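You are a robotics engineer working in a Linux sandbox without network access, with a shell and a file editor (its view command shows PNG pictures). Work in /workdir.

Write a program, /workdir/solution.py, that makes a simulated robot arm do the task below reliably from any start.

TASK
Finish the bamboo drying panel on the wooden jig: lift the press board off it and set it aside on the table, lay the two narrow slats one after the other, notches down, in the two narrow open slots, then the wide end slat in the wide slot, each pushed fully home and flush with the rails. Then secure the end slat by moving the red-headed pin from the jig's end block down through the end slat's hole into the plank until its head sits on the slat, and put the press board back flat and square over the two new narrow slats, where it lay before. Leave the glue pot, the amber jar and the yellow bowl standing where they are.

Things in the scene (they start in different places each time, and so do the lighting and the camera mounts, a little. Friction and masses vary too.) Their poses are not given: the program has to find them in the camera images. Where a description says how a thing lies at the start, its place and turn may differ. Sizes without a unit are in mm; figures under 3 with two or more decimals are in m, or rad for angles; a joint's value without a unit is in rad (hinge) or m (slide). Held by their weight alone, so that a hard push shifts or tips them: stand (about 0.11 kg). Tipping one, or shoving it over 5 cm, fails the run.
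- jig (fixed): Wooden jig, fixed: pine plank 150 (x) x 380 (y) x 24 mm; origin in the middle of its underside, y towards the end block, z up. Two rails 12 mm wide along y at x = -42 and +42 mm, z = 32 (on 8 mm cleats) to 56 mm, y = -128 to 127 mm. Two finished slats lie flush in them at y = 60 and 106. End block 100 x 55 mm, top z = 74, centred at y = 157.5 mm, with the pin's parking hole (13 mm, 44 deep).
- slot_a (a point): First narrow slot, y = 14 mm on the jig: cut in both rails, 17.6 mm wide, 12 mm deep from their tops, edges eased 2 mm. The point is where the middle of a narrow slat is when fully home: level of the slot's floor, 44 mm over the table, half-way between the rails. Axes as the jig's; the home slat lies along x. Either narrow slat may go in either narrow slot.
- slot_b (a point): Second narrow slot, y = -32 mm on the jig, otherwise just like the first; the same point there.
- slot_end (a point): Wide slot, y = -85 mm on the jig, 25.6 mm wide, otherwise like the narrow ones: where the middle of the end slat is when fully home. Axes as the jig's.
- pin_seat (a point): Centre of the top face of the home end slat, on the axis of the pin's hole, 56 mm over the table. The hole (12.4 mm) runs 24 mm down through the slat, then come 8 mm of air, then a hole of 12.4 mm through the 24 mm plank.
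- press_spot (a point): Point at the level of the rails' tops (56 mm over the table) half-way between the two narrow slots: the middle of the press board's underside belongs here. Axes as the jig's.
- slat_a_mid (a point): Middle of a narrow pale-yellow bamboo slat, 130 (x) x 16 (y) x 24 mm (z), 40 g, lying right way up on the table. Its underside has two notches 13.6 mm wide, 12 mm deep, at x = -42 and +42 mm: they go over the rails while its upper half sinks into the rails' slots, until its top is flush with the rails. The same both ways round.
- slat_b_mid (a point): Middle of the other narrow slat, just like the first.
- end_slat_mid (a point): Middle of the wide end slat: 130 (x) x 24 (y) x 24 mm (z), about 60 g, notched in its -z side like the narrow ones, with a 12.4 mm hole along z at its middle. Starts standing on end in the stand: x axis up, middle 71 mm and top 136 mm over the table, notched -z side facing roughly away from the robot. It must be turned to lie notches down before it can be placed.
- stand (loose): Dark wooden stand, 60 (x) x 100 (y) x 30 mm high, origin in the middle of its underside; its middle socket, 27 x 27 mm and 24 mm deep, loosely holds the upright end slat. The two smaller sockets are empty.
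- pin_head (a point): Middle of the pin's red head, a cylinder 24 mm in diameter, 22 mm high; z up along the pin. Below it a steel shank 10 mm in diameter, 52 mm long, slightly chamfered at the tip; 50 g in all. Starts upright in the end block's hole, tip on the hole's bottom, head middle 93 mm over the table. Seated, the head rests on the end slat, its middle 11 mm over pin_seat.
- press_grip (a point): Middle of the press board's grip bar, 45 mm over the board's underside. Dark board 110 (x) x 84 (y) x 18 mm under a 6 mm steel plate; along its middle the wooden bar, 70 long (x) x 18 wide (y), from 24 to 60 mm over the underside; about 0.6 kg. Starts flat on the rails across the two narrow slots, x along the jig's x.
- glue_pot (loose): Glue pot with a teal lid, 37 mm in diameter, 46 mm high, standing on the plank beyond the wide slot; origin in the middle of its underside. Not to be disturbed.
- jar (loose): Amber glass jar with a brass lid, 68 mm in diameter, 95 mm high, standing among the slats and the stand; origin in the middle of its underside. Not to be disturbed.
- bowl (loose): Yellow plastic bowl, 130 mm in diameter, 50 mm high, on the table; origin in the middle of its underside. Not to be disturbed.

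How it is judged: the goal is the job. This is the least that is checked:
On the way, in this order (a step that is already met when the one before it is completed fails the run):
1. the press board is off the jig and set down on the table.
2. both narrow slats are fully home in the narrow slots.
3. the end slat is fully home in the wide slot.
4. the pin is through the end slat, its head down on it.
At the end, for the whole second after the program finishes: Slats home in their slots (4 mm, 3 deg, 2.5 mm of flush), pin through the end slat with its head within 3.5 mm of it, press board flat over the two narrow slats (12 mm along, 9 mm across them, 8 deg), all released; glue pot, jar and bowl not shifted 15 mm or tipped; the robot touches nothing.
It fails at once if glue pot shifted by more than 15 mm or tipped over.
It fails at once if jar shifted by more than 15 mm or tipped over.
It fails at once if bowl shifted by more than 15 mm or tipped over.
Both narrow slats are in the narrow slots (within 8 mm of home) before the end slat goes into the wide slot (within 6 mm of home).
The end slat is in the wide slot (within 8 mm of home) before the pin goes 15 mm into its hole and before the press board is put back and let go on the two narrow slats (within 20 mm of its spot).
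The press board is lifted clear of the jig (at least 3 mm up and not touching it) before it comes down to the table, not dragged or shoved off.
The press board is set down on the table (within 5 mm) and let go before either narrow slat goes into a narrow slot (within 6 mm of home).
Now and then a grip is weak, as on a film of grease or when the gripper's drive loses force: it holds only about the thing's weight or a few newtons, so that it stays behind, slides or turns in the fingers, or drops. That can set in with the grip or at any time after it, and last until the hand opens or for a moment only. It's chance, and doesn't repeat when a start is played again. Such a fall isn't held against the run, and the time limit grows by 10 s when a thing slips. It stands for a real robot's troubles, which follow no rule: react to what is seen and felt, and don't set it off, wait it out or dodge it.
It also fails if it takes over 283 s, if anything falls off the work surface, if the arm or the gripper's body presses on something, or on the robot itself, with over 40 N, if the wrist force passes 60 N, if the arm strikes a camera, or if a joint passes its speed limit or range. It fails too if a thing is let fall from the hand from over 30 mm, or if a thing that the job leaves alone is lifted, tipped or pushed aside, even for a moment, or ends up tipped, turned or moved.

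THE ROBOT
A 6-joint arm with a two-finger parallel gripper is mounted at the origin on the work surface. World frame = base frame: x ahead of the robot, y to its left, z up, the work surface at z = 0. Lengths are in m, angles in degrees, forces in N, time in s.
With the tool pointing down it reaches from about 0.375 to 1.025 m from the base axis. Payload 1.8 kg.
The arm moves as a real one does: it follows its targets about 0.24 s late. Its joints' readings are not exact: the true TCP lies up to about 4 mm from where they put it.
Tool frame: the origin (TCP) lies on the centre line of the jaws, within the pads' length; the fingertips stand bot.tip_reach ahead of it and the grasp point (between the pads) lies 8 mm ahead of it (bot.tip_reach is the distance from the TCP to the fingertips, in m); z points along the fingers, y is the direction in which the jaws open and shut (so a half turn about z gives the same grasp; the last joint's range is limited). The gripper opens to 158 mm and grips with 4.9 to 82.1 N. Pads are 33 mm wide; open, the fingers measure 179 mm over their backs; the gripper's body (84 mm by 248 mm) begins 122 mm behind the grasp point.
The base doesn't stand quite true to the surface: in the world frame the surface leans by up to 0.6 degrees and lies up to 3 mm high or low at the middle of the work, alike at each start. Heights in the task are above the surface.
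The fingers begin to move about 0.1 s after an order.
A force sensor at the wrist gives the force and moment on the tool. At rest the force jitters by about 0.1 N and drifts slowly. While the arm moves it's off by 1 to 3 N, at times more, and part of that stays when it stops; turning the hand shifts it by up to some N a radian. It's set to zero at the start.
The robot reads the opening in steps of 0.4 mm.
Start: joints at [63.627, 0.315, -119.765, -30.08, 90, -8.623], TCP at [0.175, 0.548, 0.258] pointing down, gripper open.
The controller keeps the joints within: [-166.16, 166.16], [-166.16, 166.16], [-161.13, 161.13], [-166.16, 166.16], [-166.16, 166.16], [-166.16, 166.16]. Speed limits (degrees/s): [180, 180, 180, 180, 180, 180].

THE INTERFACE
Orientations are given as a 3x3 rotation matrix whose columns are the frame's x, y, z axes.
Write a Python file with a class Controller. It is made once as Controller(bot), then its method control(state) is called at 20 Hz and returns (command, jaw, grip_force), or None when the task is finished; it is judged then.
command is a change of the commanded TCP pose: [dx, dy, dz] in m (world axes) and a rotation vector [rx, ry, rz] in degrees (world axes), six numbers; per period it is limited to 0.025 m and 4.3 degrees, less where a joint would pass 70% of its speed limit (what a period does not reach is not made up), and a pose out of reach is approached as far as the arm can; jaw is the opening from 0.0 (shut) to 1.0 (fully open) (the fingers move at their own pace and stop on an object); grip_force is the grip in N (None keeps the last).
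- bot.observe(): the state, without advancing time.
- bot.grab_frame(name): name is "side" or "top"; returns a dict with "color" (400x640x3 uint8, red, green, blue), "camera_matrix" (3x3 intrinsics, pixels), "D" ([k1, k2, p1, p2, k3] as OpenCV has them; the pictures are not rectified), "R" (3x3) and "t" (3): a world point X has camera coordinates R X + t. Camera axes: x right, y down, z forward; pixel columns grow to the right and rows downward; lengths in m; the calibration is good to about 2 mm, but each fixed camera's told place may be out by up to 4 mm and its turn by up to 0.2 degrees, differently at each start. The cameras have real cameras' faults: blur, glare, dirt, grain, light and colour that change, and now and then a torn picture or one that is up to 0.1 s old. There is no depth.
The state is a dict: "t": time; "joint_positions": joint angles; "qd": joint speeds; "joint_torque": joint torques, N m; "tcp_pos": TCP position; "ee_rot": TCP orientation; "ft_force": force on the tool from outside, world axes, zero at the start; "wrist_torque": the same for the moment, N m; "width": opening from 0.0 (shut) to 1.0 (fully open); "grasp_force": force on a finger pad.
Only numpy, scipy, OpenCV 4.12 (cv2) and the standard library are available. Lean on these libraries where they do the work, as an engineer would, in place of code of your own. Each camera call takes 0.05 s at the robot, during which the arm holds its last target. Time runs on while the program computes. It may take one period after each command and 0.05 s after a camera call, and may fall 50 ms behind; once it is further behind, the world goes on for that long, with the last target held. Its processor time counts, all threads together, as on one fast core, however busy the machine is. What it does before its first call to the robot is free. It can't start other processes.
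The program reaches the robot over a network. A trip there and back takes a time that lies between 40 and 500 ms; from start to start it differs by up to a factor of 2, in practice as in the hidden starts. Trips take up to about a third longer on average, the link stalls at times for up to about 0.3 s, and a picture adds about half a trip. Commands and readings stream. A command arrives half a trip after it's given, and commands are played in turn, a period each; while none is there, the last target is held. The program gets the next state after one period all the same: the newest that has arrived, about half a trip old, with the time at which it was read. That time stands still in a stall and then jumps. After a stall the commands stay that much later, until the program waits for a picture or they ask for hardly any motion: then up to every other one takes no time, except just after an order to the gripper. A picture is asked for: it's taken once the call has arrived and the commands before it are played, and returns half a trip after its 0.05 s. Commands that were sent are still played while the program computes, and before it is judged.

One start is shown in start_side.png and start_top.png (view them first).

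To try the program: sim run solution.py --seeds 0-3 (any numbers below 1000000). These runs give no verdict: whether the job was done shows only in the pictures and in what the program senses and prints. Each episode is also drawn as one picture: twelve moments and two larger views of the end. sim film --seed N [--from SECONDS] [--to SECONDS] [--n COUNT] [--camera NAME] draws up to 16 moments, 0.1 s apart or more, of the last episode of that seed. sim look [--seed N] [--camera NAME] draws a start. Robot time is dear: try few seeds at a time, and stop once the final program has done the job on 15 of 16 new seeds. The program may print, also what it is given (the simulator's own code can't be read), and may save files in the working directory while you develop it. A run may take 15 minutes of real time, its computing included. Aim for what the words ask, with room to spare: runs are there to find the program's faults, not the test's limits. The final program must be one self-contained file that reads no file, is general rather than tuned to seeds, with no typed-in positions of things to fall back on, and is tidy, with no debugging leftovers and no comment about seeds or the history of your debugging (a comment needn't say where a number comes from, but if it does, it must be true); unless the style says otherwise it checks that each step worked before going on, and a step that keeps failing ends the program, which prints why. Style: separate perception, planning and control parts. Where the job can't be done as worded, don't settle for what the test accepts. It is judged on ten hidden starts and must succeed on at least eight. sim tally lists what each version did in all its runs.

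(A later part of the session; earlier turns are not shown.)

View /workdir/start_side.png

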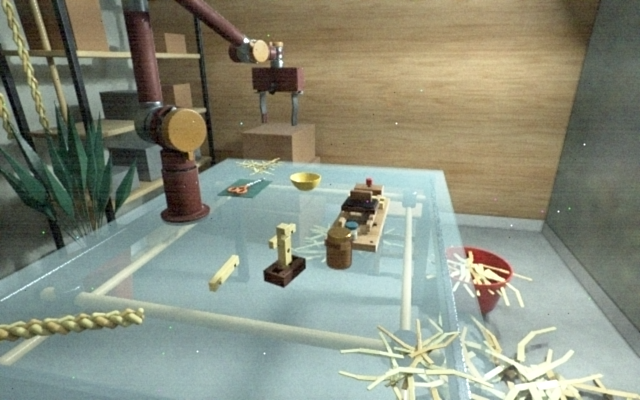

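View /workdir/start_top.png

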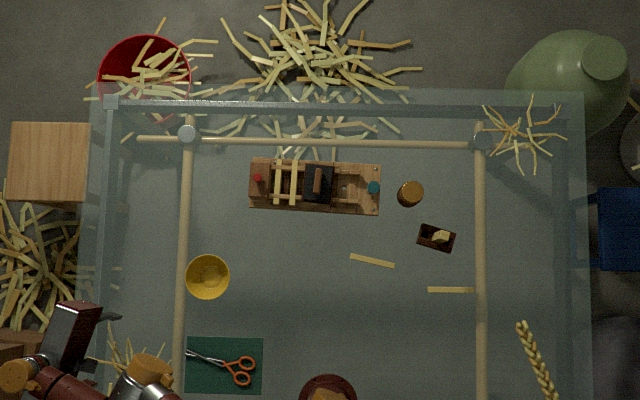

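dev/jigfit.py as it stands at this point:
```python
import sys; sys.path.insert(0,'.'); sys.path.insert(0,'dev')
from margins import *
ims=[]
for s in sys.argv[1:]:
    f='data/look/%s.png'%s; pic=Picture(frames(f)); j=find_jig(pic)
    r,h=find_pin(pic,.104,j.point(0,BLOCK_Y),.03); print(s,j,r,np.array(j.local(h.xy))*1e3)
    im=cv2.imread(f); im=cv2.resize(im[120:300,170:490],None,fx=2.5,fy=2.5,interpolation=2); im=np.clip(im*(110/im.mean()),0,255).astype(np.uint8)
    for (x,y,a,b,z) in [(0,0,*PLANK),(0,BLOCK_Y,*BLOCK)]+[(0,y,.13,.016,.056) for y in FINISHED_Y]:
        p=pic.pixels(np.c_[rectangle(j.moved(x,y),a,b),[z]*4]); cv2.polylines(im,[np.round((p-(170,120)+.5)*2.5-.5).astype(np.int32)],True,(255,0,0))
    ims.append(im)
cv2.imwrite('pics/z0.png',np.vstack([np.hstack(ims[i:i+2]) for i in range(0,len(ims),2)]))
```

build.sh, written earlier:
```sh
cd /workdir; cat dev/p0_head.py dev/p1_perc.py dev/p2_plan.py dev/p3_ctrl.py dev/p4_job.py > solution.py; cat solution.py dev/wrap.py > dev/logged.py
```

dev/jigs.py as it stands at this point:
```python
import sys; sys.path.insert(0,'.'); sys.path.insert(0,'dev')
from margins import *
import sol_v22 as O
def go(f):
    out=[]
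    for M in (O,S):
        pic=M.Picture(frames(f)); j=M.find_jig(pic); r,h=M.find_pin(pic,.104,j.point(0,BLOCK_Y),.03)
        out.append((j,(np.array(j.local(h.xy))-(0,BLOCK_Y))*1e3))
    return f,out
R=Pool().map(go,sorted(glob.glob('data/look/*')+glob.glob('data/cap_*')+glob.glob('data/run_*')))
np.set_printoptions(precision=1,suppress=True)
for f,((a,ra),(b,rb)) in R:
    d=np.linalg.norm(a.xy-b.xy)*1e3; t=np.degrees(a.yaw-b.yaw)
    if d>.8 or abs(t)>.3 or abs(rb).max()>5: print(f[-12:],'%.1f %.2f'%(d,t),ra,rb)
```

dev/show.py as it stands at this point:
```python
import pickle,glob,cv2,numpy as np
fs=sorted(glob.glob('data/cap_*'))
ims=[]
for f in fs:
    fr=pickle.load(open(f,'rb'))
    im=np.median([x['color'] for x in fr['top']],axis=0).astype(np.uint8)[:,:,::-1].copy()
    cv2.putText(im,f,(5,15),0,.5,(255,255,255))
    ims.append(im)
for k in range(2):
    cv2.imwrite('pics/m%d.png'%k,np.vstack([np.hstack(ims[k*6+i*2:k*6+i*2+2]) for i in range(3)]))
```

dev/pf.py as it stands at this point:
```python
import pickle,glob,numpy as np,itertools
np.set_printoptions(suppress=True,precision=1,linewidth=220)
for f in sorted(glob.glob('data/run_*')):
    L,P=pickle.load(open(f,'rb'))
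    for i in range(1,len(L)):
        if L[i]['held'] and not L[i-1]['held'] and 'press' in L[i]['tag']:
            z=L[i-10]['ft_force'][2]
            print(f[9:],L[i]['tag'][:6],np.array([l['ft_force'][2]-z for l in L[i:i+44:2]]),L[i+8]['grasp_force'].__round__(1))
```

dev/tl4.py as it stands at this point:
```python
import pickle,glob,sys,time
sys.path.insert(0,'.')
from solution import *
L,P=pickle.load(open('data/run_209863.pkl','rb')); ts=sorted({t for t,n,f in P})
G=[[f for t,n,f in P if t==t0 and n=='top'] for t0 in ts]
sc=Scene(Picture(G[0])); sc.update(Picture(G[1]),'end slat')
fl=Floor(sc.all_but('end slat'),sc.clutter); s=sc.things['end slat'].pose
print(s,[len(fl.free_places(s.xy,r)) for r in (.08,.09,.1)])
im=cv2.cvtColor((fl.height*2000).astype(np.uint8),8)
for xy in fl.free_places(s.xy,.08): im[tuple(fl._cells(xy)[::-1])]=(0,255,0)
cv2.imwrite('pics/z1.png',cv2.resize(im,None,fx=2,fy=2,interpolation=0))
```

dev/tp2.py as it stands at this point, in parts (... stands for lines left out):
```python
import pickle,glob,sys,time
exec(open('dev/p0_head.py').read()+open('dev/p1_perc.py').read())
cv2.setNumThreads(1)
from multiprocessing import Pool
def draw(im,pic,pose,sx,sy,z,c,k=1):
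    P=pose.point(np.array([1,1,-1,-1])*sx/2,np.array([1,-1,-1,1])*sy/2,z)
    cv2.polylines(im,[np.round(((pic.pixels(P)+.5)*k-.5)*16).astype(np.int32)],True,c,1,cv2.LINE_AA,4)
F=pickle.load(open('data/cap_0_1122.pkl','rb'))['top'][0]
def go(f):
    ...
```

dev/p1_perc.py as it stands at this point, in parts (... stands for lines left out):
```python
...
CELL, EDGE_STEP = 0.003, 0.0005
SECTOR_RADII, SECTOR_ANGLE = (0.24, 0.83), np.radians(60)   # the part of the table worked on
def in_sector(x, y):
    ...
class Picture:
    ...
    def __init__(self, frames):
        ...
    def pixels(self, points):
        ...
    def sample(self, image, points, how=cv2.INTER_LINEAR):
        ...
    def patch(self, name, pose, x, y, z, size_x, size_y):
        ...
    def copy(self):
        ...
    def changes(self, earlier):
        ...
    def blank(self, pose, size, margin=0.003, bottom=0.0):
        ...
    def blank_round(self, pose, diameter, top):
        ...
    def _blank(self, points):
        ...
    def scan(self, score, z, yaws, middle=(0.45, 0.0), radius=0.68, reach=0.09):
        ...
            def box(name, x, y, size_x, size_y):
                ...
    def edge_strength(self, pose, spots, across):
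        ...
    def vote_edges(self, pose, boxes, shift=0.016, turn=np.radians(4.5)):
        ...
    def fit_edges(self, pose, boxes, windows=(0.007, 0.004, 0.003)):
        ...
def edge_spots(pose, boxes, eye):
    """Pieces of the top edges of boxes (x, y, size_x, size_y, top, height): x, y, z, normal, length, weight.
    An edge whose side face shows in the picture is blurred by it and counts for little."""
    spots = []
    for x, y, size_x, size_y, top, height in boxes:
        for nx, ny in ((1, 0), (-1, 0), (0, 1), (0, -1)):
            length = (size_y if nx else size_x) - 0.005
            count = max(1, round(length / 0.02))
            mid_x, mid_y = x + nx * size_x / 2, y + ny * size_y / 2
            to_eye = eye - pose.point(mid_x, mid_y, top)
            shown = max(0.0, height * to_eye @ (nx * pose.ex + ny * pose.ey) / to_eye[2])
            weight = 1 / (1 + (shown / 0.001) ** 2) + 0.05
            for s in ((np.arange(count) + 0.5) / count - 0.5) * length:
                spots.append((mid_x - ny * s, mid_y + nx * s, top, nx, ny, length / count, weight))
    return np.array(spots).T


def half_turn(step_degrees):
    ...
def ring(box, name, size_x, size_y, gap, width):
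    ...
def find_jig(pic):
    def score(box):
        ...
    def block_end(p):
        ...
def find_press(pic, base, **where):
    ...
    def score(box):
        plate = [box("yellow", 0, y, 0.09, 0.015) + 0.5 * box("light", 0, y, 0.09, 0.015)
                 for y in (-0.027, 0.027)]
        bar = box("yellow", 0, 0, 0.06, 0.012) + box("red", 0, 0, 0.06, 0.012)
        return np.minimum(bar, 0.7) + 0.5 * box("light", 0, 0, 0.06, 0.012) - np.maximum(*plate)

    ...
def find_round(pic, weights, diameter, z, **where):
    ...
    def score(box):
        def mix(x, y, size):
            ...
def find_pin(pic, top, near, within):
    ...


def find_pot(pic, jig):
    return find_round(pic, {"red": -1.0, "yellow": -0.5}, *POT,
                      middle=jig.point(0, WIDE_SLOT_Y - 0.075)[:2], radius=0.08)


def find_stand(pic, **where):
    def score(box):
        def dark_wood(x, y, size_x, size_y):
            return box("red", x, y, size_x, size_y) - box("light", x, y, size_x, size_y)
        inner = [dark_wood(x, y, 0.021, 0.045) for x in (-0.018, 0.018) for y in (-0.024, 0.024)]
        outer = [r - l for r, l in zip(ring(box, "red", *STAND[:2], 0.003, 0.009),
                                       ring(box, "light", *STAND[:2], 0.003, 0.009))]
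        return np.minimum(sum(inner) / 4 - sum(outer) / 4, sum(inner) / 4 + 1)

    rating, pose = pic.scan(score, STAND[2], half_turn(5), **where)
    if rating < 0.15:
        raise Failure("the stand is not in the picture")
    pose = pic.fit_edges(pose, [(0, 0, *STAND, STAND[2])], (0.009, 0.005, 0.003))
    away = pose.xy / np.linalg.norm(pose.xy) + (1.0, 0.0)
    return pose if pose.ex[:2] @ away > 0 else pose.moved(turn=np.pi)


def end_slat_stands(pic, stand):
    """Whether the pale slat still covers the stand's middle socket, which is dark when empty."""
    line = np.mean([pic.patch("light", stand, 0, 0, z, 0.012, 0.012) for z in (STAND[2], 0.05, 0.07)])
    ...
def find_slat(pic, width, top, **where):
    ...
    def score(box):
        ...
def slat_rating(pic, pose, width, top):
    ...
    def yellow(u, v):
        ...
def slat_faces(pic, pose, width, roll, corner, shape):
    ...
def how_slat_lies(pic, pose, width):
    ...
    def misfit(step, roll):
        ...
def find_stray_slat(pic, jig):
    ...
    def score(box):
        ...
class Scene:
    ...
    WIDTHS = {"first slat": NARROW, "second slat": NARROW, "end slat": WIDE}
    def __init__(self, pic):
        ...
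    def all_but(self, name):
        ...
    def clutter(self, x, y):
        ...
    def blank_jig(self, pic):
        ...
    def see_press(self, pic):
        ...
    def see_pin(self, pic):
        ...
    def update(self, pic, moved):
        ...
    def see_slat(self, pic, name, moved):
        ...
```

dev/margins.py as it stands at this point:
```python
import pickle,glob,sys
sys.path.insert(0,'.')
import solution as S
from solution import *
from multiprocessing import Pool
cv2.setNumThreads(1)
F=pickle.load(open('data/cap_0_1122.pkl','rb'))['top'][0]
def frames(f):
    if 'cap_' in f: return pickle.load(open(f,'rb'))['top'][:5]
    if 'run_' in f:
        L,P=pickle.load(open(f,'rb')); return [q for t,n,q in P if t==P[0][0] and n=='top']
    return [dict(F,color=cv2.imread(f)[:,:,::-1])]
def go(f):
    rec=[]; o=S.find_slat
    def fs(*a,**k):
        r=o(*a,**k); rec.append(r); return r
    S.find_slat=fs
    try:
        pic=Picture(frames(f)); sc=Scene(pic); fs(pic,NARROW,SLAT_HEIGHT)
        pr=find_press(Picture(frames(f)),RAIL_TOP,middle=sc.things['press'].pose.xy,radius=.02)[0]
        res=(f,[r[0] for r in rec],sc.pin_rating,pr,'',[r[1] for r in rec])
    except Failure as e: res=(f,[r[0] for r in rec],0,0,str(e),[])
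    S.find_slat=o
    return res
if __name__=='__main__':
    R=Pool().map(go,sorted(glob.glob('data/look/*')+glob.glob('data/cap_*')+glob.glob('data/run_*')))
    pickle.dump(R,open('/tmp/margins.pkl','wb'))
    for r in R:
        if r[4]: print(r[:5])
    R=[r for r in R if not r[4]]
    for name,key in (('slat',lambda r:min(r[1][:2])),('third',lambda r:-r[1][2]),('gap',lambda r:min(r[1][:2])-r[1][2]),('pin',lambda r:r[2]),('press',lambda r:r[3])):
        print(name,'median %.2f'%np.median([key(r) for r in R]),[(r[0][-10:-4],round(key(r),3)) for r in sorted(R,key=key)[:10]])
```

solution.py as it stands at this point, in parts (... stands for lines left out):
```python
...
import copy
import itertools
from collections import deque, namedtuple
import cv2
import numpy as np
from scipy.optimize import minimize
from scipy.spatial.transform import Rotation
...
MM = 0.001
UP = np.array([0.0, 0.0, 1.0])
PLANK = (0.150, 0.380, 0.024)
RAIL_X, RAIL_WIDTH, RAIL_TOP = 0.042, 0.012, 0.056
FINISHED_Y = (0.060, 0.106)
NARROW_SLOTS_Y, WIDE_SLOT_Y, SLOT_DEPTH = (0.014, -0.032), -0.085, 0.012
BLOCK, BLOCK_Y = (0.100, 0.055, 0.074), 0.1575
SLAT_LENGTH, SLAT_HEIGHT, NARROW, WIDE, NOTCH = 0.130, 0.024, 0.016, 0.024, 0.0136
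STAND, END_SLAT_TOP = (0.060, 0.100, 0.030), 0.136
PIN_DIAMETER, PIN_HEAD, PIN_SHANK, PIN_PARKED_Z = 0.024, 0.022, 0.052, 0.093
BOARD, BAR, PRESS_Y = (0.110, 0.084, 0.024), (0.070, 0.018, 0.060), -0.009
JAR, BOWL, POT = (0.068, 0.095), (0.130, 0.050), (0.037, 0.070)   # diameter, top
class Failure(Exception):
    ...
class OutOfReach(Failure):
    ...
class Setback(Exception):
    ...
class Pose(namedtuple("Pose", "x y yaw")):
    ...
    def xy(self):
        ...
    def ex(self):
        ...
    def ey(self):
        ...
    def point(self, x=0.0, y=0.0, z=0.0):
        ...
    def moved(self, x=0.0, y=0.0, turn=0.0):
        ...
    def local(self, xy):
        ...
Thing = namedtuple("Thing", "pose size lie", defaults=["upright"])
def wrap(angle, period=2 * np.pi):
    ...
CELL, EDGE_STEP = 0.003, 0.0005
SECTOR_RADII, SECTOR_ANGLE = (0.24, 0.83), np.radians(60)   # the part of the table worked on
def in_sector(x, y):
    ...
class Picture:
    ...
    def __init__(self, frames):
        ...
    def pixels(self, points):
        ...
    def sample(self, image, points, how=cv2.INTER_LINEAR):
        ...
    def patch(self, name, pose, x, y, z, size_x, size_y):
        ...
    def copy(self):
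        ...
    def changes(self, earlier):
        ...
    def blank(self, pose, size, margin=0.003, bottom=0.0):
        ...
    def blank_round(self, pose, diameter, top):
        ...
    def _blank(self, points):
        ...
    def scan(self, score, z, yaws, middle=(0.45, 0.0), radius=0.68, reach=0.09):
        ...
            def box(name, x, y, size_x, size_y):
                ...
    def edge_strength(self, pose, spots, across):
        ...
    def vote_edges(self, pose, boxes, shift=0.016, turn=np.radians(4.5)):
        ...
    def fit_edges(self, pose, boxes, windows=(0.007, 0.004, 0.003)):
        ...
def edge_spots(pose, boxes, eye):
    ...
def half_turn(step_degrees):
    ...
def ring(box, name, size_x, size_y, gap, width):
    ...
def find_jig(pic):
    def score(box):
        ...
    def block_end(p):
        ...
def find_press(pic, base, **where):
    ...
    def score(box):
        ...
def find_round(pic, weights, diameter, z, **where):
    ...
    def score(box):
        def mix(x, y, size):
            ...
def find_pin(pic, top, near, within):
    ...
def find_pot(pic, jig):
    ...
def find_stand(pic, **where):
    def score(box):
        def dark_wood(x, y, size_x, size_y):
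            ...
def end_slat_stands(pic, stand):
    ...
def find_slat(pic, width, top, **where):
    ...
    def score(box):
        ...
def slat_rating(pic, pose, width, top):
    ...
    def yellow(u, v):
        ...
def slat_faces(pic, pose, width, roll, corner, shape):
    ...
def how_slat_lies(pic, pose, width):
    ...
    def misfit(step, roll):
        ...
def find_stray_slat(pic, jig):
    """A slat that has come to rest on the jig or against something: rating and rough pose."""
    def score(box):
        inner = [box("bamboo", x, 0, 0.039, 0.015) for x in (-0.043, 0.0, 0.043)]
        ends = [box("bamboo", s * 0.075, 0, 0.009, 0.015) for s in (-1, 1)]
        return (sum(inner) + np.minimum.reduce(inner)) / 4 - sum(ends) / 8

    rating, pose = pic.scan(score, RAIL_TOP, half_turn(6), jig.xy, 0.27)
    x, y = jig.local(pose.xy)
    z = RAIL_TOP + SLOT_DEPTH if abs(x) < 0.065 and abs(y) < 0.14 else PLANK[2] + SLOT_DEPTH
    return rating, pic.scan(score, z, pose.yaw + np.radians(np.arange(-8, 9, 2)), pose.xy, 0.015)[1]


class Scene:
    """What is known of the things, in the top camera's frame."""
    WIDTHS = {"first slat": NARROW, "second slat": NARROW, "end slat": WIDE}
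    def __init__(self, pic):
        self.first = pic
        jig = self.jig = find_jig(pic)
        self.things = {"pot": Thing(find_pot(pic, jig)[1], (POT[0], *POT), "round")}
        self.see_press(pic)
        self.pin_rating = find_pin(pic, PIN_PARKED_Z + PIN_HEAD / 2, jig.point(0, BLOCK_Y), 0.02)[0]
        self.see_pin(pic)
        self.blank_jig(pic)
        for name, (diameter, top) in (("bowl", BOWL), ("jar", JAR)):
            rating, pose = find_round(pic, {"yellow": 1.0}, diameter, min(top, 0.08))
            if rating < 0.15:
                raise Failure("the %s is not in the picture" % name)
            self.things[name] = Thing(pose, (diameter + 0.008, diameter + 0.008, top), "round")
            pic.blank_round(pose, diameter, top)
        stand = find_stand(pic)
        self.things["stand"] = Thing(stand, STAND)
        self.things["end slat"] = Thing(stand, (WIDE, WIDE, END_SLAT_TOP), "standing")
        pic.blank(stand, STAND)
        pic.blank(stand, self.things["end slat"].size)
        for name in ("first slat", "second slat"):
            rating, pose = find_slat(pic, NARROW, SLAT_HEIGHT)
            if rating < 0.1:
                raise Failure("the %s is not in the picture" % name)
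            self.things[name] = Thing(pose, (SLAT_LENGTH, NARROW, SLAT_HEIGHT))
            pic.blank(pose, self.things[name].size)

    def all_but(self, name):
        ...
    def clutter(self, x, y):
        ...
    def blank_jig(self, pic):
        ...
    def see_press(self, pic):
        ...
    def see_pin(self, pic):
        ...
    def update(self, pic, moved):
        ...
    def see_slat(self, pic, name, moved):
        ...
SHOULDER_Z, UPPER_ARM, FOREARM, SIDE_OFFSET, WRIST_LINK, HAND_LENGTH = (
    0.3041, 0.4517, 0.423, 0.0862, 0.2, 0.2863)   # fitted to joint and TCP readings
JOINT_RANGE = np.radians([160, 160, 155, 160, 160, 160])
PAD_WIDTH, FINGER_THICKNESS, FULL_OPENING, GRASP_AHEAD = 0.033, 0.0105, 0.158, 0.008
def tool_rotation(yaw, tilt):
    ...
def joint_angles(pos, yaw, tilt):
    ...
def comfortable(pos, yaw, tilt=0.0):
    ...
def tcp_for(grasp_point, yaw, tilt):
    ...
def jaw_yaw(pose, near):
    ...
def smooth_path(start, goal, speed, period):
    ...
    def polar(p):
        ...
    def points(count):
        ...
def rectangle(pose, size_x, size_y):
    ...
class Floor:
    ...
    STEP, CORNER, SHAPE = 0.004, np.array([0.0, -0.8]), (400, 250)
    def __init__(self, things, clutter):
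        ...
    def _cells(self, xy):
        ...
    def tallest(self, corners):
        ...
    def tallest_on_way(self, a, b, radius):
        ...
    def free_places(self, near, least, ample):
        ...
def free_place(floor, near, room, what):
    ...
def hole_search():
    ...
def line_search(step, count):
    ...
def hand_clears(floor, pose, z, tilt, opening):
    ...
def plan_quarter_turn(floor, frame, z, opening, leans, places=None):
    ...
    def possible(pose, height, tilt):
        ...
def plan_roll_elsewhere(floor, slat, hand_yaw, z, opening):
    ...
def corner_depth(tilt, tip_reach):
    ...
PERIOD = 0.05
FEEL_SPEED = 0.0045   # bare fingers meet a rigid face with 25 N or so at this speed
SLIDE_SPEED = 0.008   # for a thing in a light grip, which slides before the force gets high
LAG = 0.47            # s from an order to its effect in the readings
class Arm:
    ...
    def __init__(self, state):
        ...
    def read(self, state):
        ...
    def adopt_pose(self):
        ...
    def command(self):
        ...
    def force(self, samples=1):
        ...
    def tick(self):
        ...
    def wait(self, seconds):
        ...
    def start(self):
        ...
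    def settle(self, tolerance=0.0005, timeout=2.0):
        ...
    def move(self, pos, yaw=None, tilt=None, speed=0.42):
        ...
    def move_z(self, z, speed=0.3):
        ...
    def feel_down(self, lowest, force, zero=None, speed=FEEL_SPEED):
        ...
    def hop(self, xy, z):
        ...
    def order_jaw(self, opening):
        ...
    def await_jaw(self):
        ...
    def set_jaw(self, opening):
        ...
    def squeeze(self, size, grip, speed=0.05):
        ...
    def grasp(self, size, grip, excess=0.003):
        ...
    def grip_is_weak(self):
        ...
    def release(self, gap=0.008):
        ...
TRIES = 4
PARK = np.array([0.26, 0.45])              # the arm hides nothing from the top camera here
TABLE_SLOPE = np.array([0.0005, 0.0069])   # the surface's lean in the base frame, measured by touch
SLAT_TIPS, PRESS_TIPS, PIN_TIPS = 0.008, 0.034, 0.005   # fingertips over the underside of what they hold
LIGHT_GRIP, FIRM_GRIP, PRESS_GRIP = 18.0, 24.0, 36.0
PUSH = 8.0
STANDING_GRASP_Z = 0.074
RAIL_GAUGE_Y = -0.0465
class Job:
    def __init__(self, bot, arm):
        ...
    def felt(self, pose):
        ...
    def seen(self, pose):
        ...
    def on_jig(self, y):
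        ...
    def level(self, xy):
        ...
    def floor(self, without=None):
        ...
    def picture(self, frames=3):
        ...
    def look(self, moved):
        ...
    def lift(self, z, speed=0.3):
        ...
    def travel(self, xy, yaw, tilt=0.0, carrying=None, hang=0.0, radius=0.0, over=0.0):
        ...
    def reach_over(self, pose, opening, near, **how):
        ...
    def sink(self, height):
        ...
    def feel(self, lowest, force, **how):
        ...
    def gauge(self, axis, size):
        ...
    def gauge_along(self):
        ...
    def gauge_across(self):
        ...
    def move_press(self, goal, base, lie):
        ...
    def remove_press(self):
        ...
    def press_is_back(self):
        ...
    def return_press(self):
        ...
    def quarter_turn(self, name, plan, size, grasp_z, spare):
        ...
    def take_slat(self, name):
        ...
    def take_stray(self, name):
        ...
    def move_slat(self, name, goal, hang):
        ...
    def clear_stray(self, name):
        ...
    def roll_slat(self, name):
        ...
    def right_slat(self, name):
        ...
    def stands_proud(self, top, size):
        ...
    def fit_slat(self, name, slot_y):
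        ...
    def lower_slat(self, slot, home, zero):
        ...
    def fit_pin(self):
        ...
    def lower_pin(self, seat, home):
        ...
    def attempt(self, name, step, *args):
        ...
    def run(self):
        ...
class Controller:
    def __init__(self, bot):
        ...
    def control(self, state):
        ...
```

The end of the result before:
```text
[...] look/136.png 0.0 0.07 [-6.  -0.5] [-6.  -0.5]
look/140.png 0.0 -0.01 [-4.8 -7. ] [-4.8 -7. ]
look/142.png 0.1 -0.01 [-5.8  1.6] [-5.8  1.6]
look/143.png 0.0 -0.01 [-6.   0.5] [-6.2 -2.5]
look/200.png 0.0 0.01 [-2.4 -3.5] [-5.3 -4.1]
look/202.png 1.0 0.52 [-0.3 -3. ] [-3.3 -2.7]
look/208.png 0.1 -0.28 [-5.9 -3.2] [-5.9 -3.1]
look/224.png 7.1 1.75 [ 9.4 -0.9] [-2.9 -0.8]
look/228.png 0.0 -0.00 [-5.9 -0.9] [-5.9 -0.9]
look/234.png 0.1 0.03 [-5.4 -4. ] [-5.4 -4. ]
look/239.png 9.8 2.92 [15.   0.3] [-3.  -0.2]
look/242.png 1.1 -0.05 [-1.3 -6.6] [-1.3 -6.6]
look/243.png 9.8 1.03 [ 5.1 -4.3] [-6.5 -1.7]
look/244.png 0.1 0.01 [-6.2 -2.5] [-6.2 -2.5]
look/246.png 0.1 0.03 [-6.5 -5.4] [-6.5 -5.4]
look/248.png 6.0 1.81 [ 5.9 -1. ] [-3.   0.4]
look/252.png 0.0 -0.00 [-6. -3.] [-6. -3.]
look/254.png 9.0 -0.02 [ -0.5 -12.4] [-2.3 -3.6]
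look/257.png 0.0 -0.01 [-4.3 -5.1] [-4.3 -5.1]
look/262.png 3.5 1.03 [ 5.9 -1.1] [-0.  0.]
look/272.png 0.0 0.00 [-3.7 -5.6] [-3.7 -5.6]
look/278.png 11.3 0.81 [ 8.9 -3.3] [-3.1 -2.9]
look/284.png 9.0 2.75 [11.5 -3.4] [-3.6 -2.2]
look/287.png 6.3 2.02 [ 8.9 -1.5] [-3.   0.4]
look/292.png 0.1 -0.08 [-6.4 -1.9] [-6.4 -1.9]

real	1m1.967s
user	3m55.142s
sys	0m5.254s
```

```bash
cd /workdir && python3 dev/jigfit.py 224 243 239 284 202 254 >/dev/null; cat > dev/others.py <<'E'
import sys; sys.path.insert(0,'.'); sys.path.insert(0,'dev')
from margins import *
def go(f):
    sc=Scene(Picture(frames(f))); pic=Picture(frames(f)); out=[]
    for n,b in (('first slat',[(0,0,.13,.016,.024,.024)]),('second slat',[(0,0,.13,.016,.024,.024)]),('stand',[(0,0,*STAND,STAND[2])]),('press',[(0, 0, *BAR[:2], .056 + BAR[2], BAR[2] - BOARD[2]),(0, 0, *BOARD[:2], .056 + 0.018, 0.018)])):
        p=sc.things[n].pose; q=pic.fit_edges(pic.vote_edges(p,b,.010,np.radians(6)),b,(.003,.003))
        d=np.array(p.local(q.xy))*1e3; t=np.degrees(q.yaw-p.yaw)
        if abs(d).max()>1.3 or abs(t)>1.5: print(f[-12:],n,d.round(1),round(t,1),flush=True); out.append((f,n,p,q,b))
    pr=sc.things['press'].pose
    return out,(*(np.array(sc.jig.local(pr.xy))-(0,PRESS_Y))*1e3,np.degrees(wrap(pr.yaw-sc.jig.yaw,np.pi)))
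R=Pool().map(go,sorted(glob.glob('data/look/*')+glob.glob('data/cap_*')+glob.glob('data/run_*')))
A=np.array([r[1] for r in R]); print(A.min(0),A.max(0))
ims=[]
for f,n,p,q,b in sum([r[0] for r in R],[])[:40]:
    pic=Picture(frames(f)); im=np.median([x['color'] for x in frames(f)],0).astype(np.uint8)[:,:,::-1]; c=pic.pixels(p.point(z=b[0][4])).round().astype(int)-32
    im=cv2.resize(im[c[1]:c[1]+64,c[0]:c[0]+64],None,fx=5,fy=5,interpolation=2); im=np.clip(im*(110/im.mean()),0,255).astype(np.uint8)
    for P_,col in ((p,(0,0,255)),(q,(255,0,0))):
        for x,y,a,bb,z,_ in b:
            u=pic.pixels(np.c_[rectangle(P_,a,bb),[z]*4]); cv2.polylines(im,[np.round((u-c+.5)*5-.5).astype(np.int32)],True,col)
    cv2.putText(im,f[-9:-4]+n,(5,20),0,.6,(255,255,255)); ims.append(im)
while len(ims)%5: ims.append(ims[0]*0)
cv2.imwrite('pics/z1.png',np.vstack([np.hstack(ims[i:i+5]) for i in range(0,len(ims),5)]))
E
python3 dev/others.py
```

View /workdir/pics/z0.png

View /workdir/pics/z1.png

```text
look/123.png press [-0.6  7.3] 2.4
look/105.png stand [0.8 6.7] 2.7
look/116.png press [6.4 7.9] 5.2
look/128.png press [2.  0.1] -0.2
look/107.png first slat [1.4 0.1] 0.2
look/119.png stand [-0.   6.4] 0.0
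look/145.png stand [-0.  7.] 0.1
look/209.png stand [ 0.2 -8.1] -0.0
look/139.png stand [-0.   3.4] 0.1
look/212.png stand [1.2 0.9] 3.6
look/223.png stand [ 0.1 -9.5] -0.1
look/204.png first slat [-3.3 -0.1] -0.2
look/230.png stand [-5.2 -1. ] -8.2
look/241.png stand [ 0.7 -7.1] 2.0
look/242.png second slat [-3.9 -0.1] 0.1
look/265.png stand [1.8 0.3] 3.1
look/235.png second slat [ 2.1 -0.1] -0.0
look/235.png stand [ 0.1 -7.6] -0.1
look/247.png second slat [-1.5 -0. ] -0.0
look/248.png stand [  0.1 -10.1] -0.2
look/260.png stand [-0.   5.3] -0.0
look/283.png stand [-0.   4.9] -0.0
look/294.png stand [3.4 1. ] -7.1
look/271.png stand [ 3.6 -0.5] 5.3
look/273.png press [-0.8 -1.7] 2.9
look/285.png press [9.  4.3] -2.2
look/289.png stand [2.9 2.2] 6.9
look/280.png second slat [-2.8  0.1] 0.2
look/281.png stand [ 1.9 -0.6] 3.3
n_147411.pkl stand [-0.1 -4.1] 0.1
[-194.37793882 -662.92184126  -39.16291085] [ 3.10032847  4.37731602 73.13470331]
```

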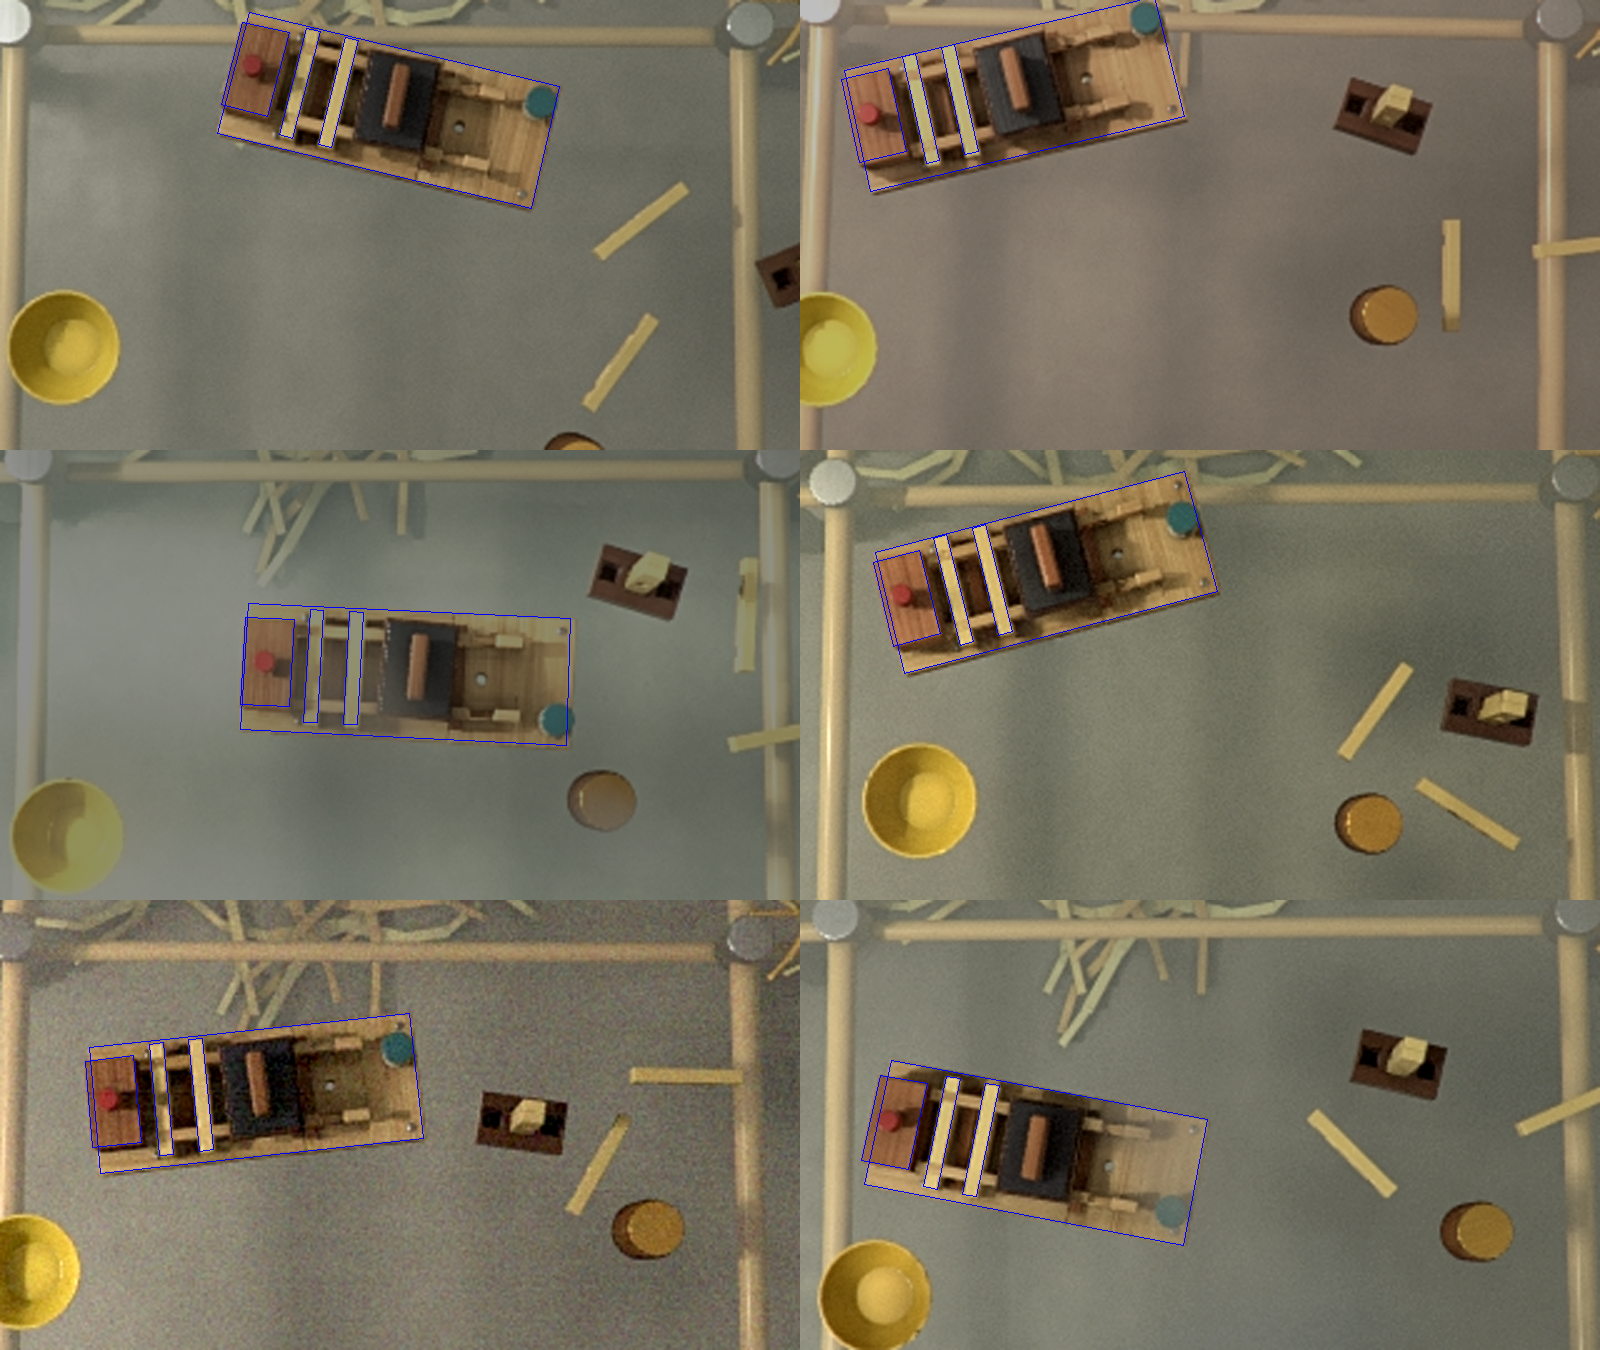

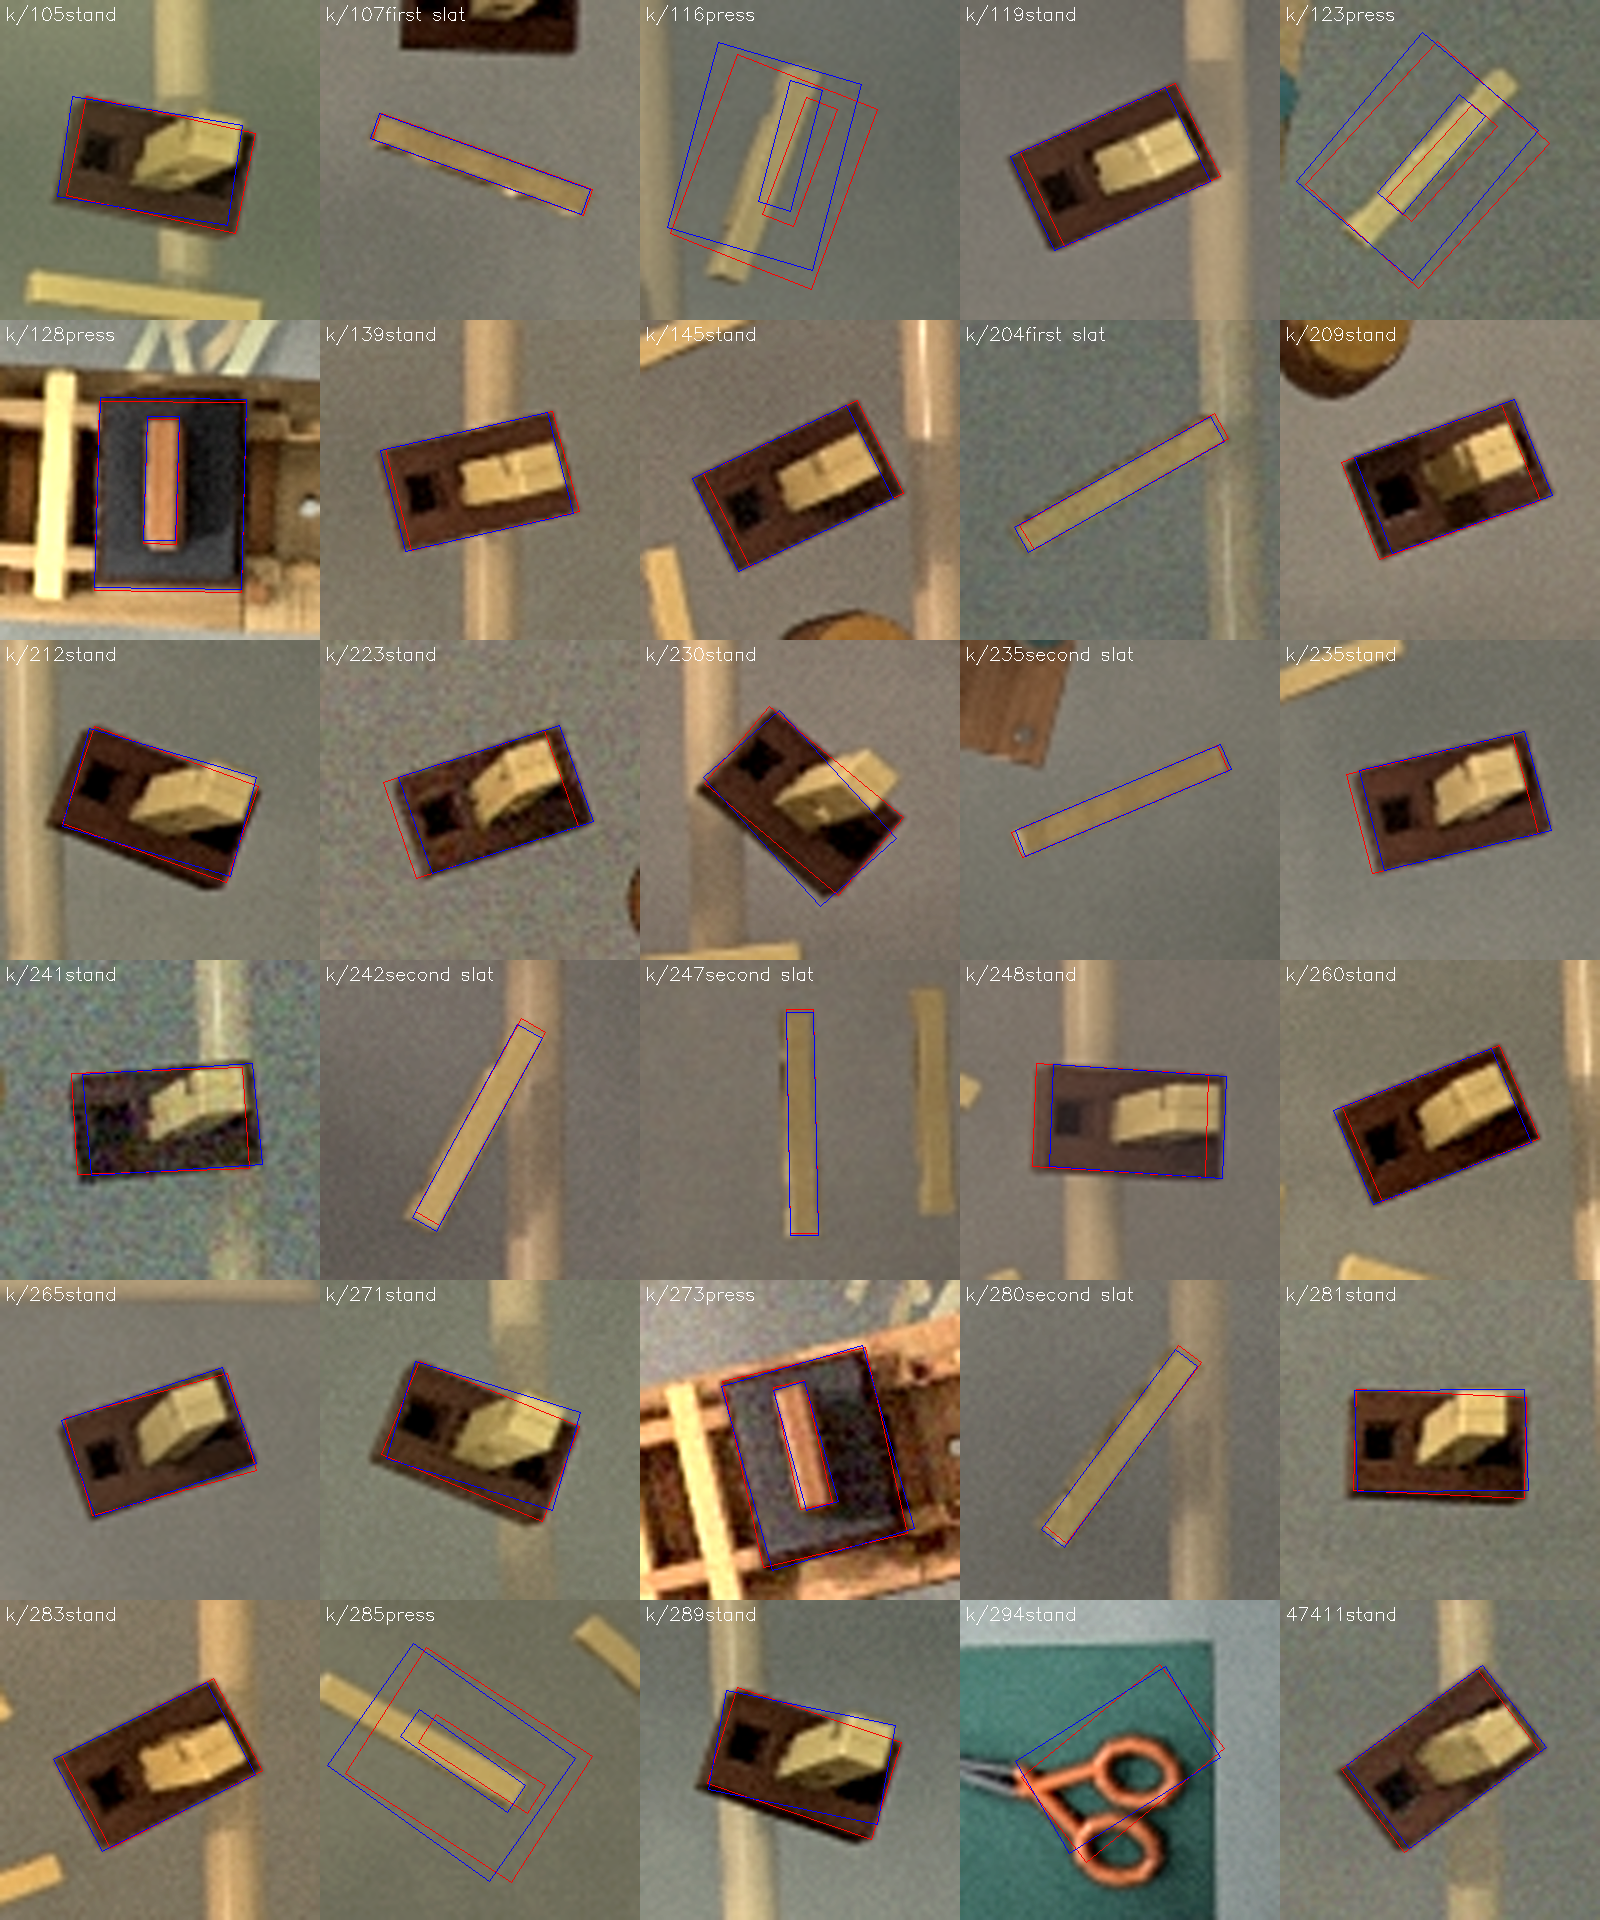

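```bash
cd /workdir && python3 - <<'E'
p='dev/p1_perc.py'; s=open(p).read()
s=s.replace('''        bar = box("yellow", 0, 0, 0.06, 0.012) + box("red", 0, 0, 0.06, 0.012)
        return np.minimum(bar, 0.7) + 0.5 * box("light", 0, 0, 0.06, 0.012) - np.maximum(*plate)
''','''        bar = np.minimum(2 * box("red", 0, 0, 0.06, 0.012), 0.7) + 0.5 * np.minimum(box("light", 0, 0, 0.06, 0.012), 1)
        return bar - np.maximum(*plate)
''')
old=s[s.index("def find_stand("):s.index("    away = pose.xy")]
new='''def find_stand(pic, **where):
    def score(box):
        quarters = [(x, y, 0.021, 0.045) for x in (-0.018, 0.018) for y in (-0.024, 0.024)]
        inner = sum(box("red", *q) - box("light", *q) for q in quarters) / 4
        outer = sum(ring(box, "red", *STAND[:2], 0.003, 0.009)) - sum(ring(box, "light", *STAND[:2], 0.003, 0.009))
        green = np.minimum.reduce([np.minimum(box("red", *q), 0) for q in quarters])
        slat = np.clip(box("yellow", 0, 0, 0.015, 0.015), 0, 0.1)
        return np.minimum(inner - outer / 4, inner + 1) + 2 * green + slat

    rating, pose = pic.scan(score, STAND[2], half_turn(5), **where)
    if rating < 0.15:
        raise Failure("the stand is not in the picture")
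    boxes = [(0, 0, *STAND, -STAND[2])]
    pose = pic.fit_edges(pic.vote_edges(pose, boxes, 0.012, np.radians(8)), boxes, (0.003, 0.003))
'''
s=s.replace(old,new)
s=s.replace('''    An edge whose side face shows in the picture is blurred by it and counts for little."""''','''    An edge whose side face shows in the picture is blurred by it and counts for little.
    For a box of one shade, whose height is given as negative, that face's lower edge is taken instead."""''')
s=s.replace('''            shown = max(0.0, height * to_eye @ (nx * pose.ex + ny * pose.ey) / to_eye[2])
            weight = 1 / (1 + (shown / 0.001) ** 2) + 0.05
''','''            slant = max(0.0, to_eye @ (nx * pose.ex + ny * pose.ey) / to_eye[2])
            z = top + height if height < 0 < slant else top
            weight = 1 / (1 + (max(height, 0.0) * slant / 0.001) ** 2) + 0.05
''').replace("mid_y + nx * s, top, nx","mid_y + nx * s, z, nx")
open(p,'w').write(s)
E
sh dev/build.sh
cat > dev/others2.py <<'E'
import sys; sys.path.insert(0,'.'); sys.path.insert(0,'dev')
from margins import *
import sol_v22 as O
def go(f):
    pic=Picture(frames(f)); j=find_jig(pic)
    r,p=find_press(pic,RAIL_TOP,middle=j.point(0,PRESS_Y)[:2],radius=.05)
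    hole=find_pin(pic,.078,j.point(0,WIDE_SLOT_Y),.02)[0]
    c=pic.copy(); c.blank(p,(.11,.084,.116)); fr,fp=find_press(c,0.0)
    sc=O.Scene(O.Picture(frames(f))); old=sc.things['stand'].pose
    sc.jig=j; Scene.blank_jig(sc,pic)
    for n in ('bowl','jar'): pic.blank_round(sc.things[n].pose,*sc.things[n].size[1:])
    st=find_stand(pic); d=np.array(st.local(old.xy))*1e3
    return f,r,fr,hole,(*(np.array(j.local(p.xy))-(0,PRESS_Y))*1e3,np.degrees(wrap(p.yaw-j.yaw,np.pi))),st,old,d,sc.things['jar'].pose,sc.things['pot'].pose,j
R=Pool().map(go,sorted(glob.glob('data/look/*')+glob.glob('data/cap_*')+glob.glob('data/run_*')))
for name,key in (('press',lambda r:r[1]),('false',lambda r:-r[2]),('hole',lambda r:-r[3]),('px',lambda r:-abs(r[4][0])),('py',lambda r:-abs(r[4][1])),('pyaw',lambda r:-abs(r[4][2]))):
    print(name,'median %.2f'%np.median([key(r) for r in R]),[(r[0][-9:-4],round(float(key(r)),2)) for r in sorted(R,key=key)[:8]])
ims=[]
for r in sorted(R,key=lambda r:-abs(r[7]).max()-abs(np.degrees(r[5].yaw-r[6].yaw)))[:20]:
    f,p,q=r[0],r[6],r[5]
    pic=Picture(frames(f)); im=np.median([x['color'] for x in frames(f)],0).astype(np.uint8)[:,:,::-1]; c=pic.pixels(q.point(z=.03)).round().astype(int)-32
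    im=cv2.resize(im[c[1]:c[1]+64,c[0]:c[0]+64],None,fx=5,fy=5,interpolation=2); im=np.clip(im*(110/im.mean()),0,255).astype(np.uint8)
    for P_,col in ((p,(0,0,255)),(q,(255,0,0))):
        for a,bb,z in (STAND,(.024,.024,.136)):
            u=pic.pixels(np.c_[rectangle(P_,a,bb),[z]*4]); cv2.polylines(im,[np.round((u-c+.5)*5-.5).astype(np.int32)],True,col)
    cv2.putText(im,f[-9:-4],(5,20),0,.6,(255,255,255)); ims.append(im)
cv2.imwrite('pics/z1.png',np.vstack([np.hstack(ims[i:i+5]) for i in range(0,len(ims),5)]))
E
sed -i 's/    sc=O.Scene(O.Picture(frames(f))); old/    O.find_jig=lambda pic:j; sc=O.Scene(O.Picture(frames(f))); old/' dev/others2.py; python3 dev/others2.py
```

View /workdir/pics/z1.png

```text
press median 0.92 [('k/123', 0.53), ('k/285', 0.57), ('k/116', 0.57), ('k/258', 0.6), ('k/236', 0.61), ('k/245', 0.65), ('k/228', 0.68), ('k/251', 0.69)]
false median -0.52 [('k/248', -0.65), ('k/262', -0.62), ('k/264', -0.62), ('k/292', -0.61), ('k/222', -0.6), ('k/143', -0.59), ('k/291', -0.59), ('k/131', -0.59)]
hole median -0.05 [('k/112', -0.13), ('k/270', -0.13), ('k/208', -0.12), ('k/140', -0.12), ('k/246', -0.12), ('k/121', -0.12), ('k/134', -0.12), ('k/242', -0.11)]
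px median -2.16 [('k/128', -7.27), ('k/210', -6.36), ('k/115', -5.96), ('k/250', -5.67), ('k/126', -5.59), ('k/292', -5.15), ('k/131', -5.02), ('k/212', -4.88)]
py median -2.30 [('k/108', -7.01), ('k/297', -6.73), ('k/144', -6.62), ('k/146', -6.39), ('k/291', -6.02), ('k/260', -5.93), ('k/115', -5.8), ('k/109', -5.75)]
pyaw median -1.44 [('k/208', -3.7), ('k/213', -3.53), ('k/239', -3.16), ('k/226', -2.96), ('k/264', -2.92), ('k/281', -2.89), ('_2154', -2.87), ('k/107', -2.87)]
```

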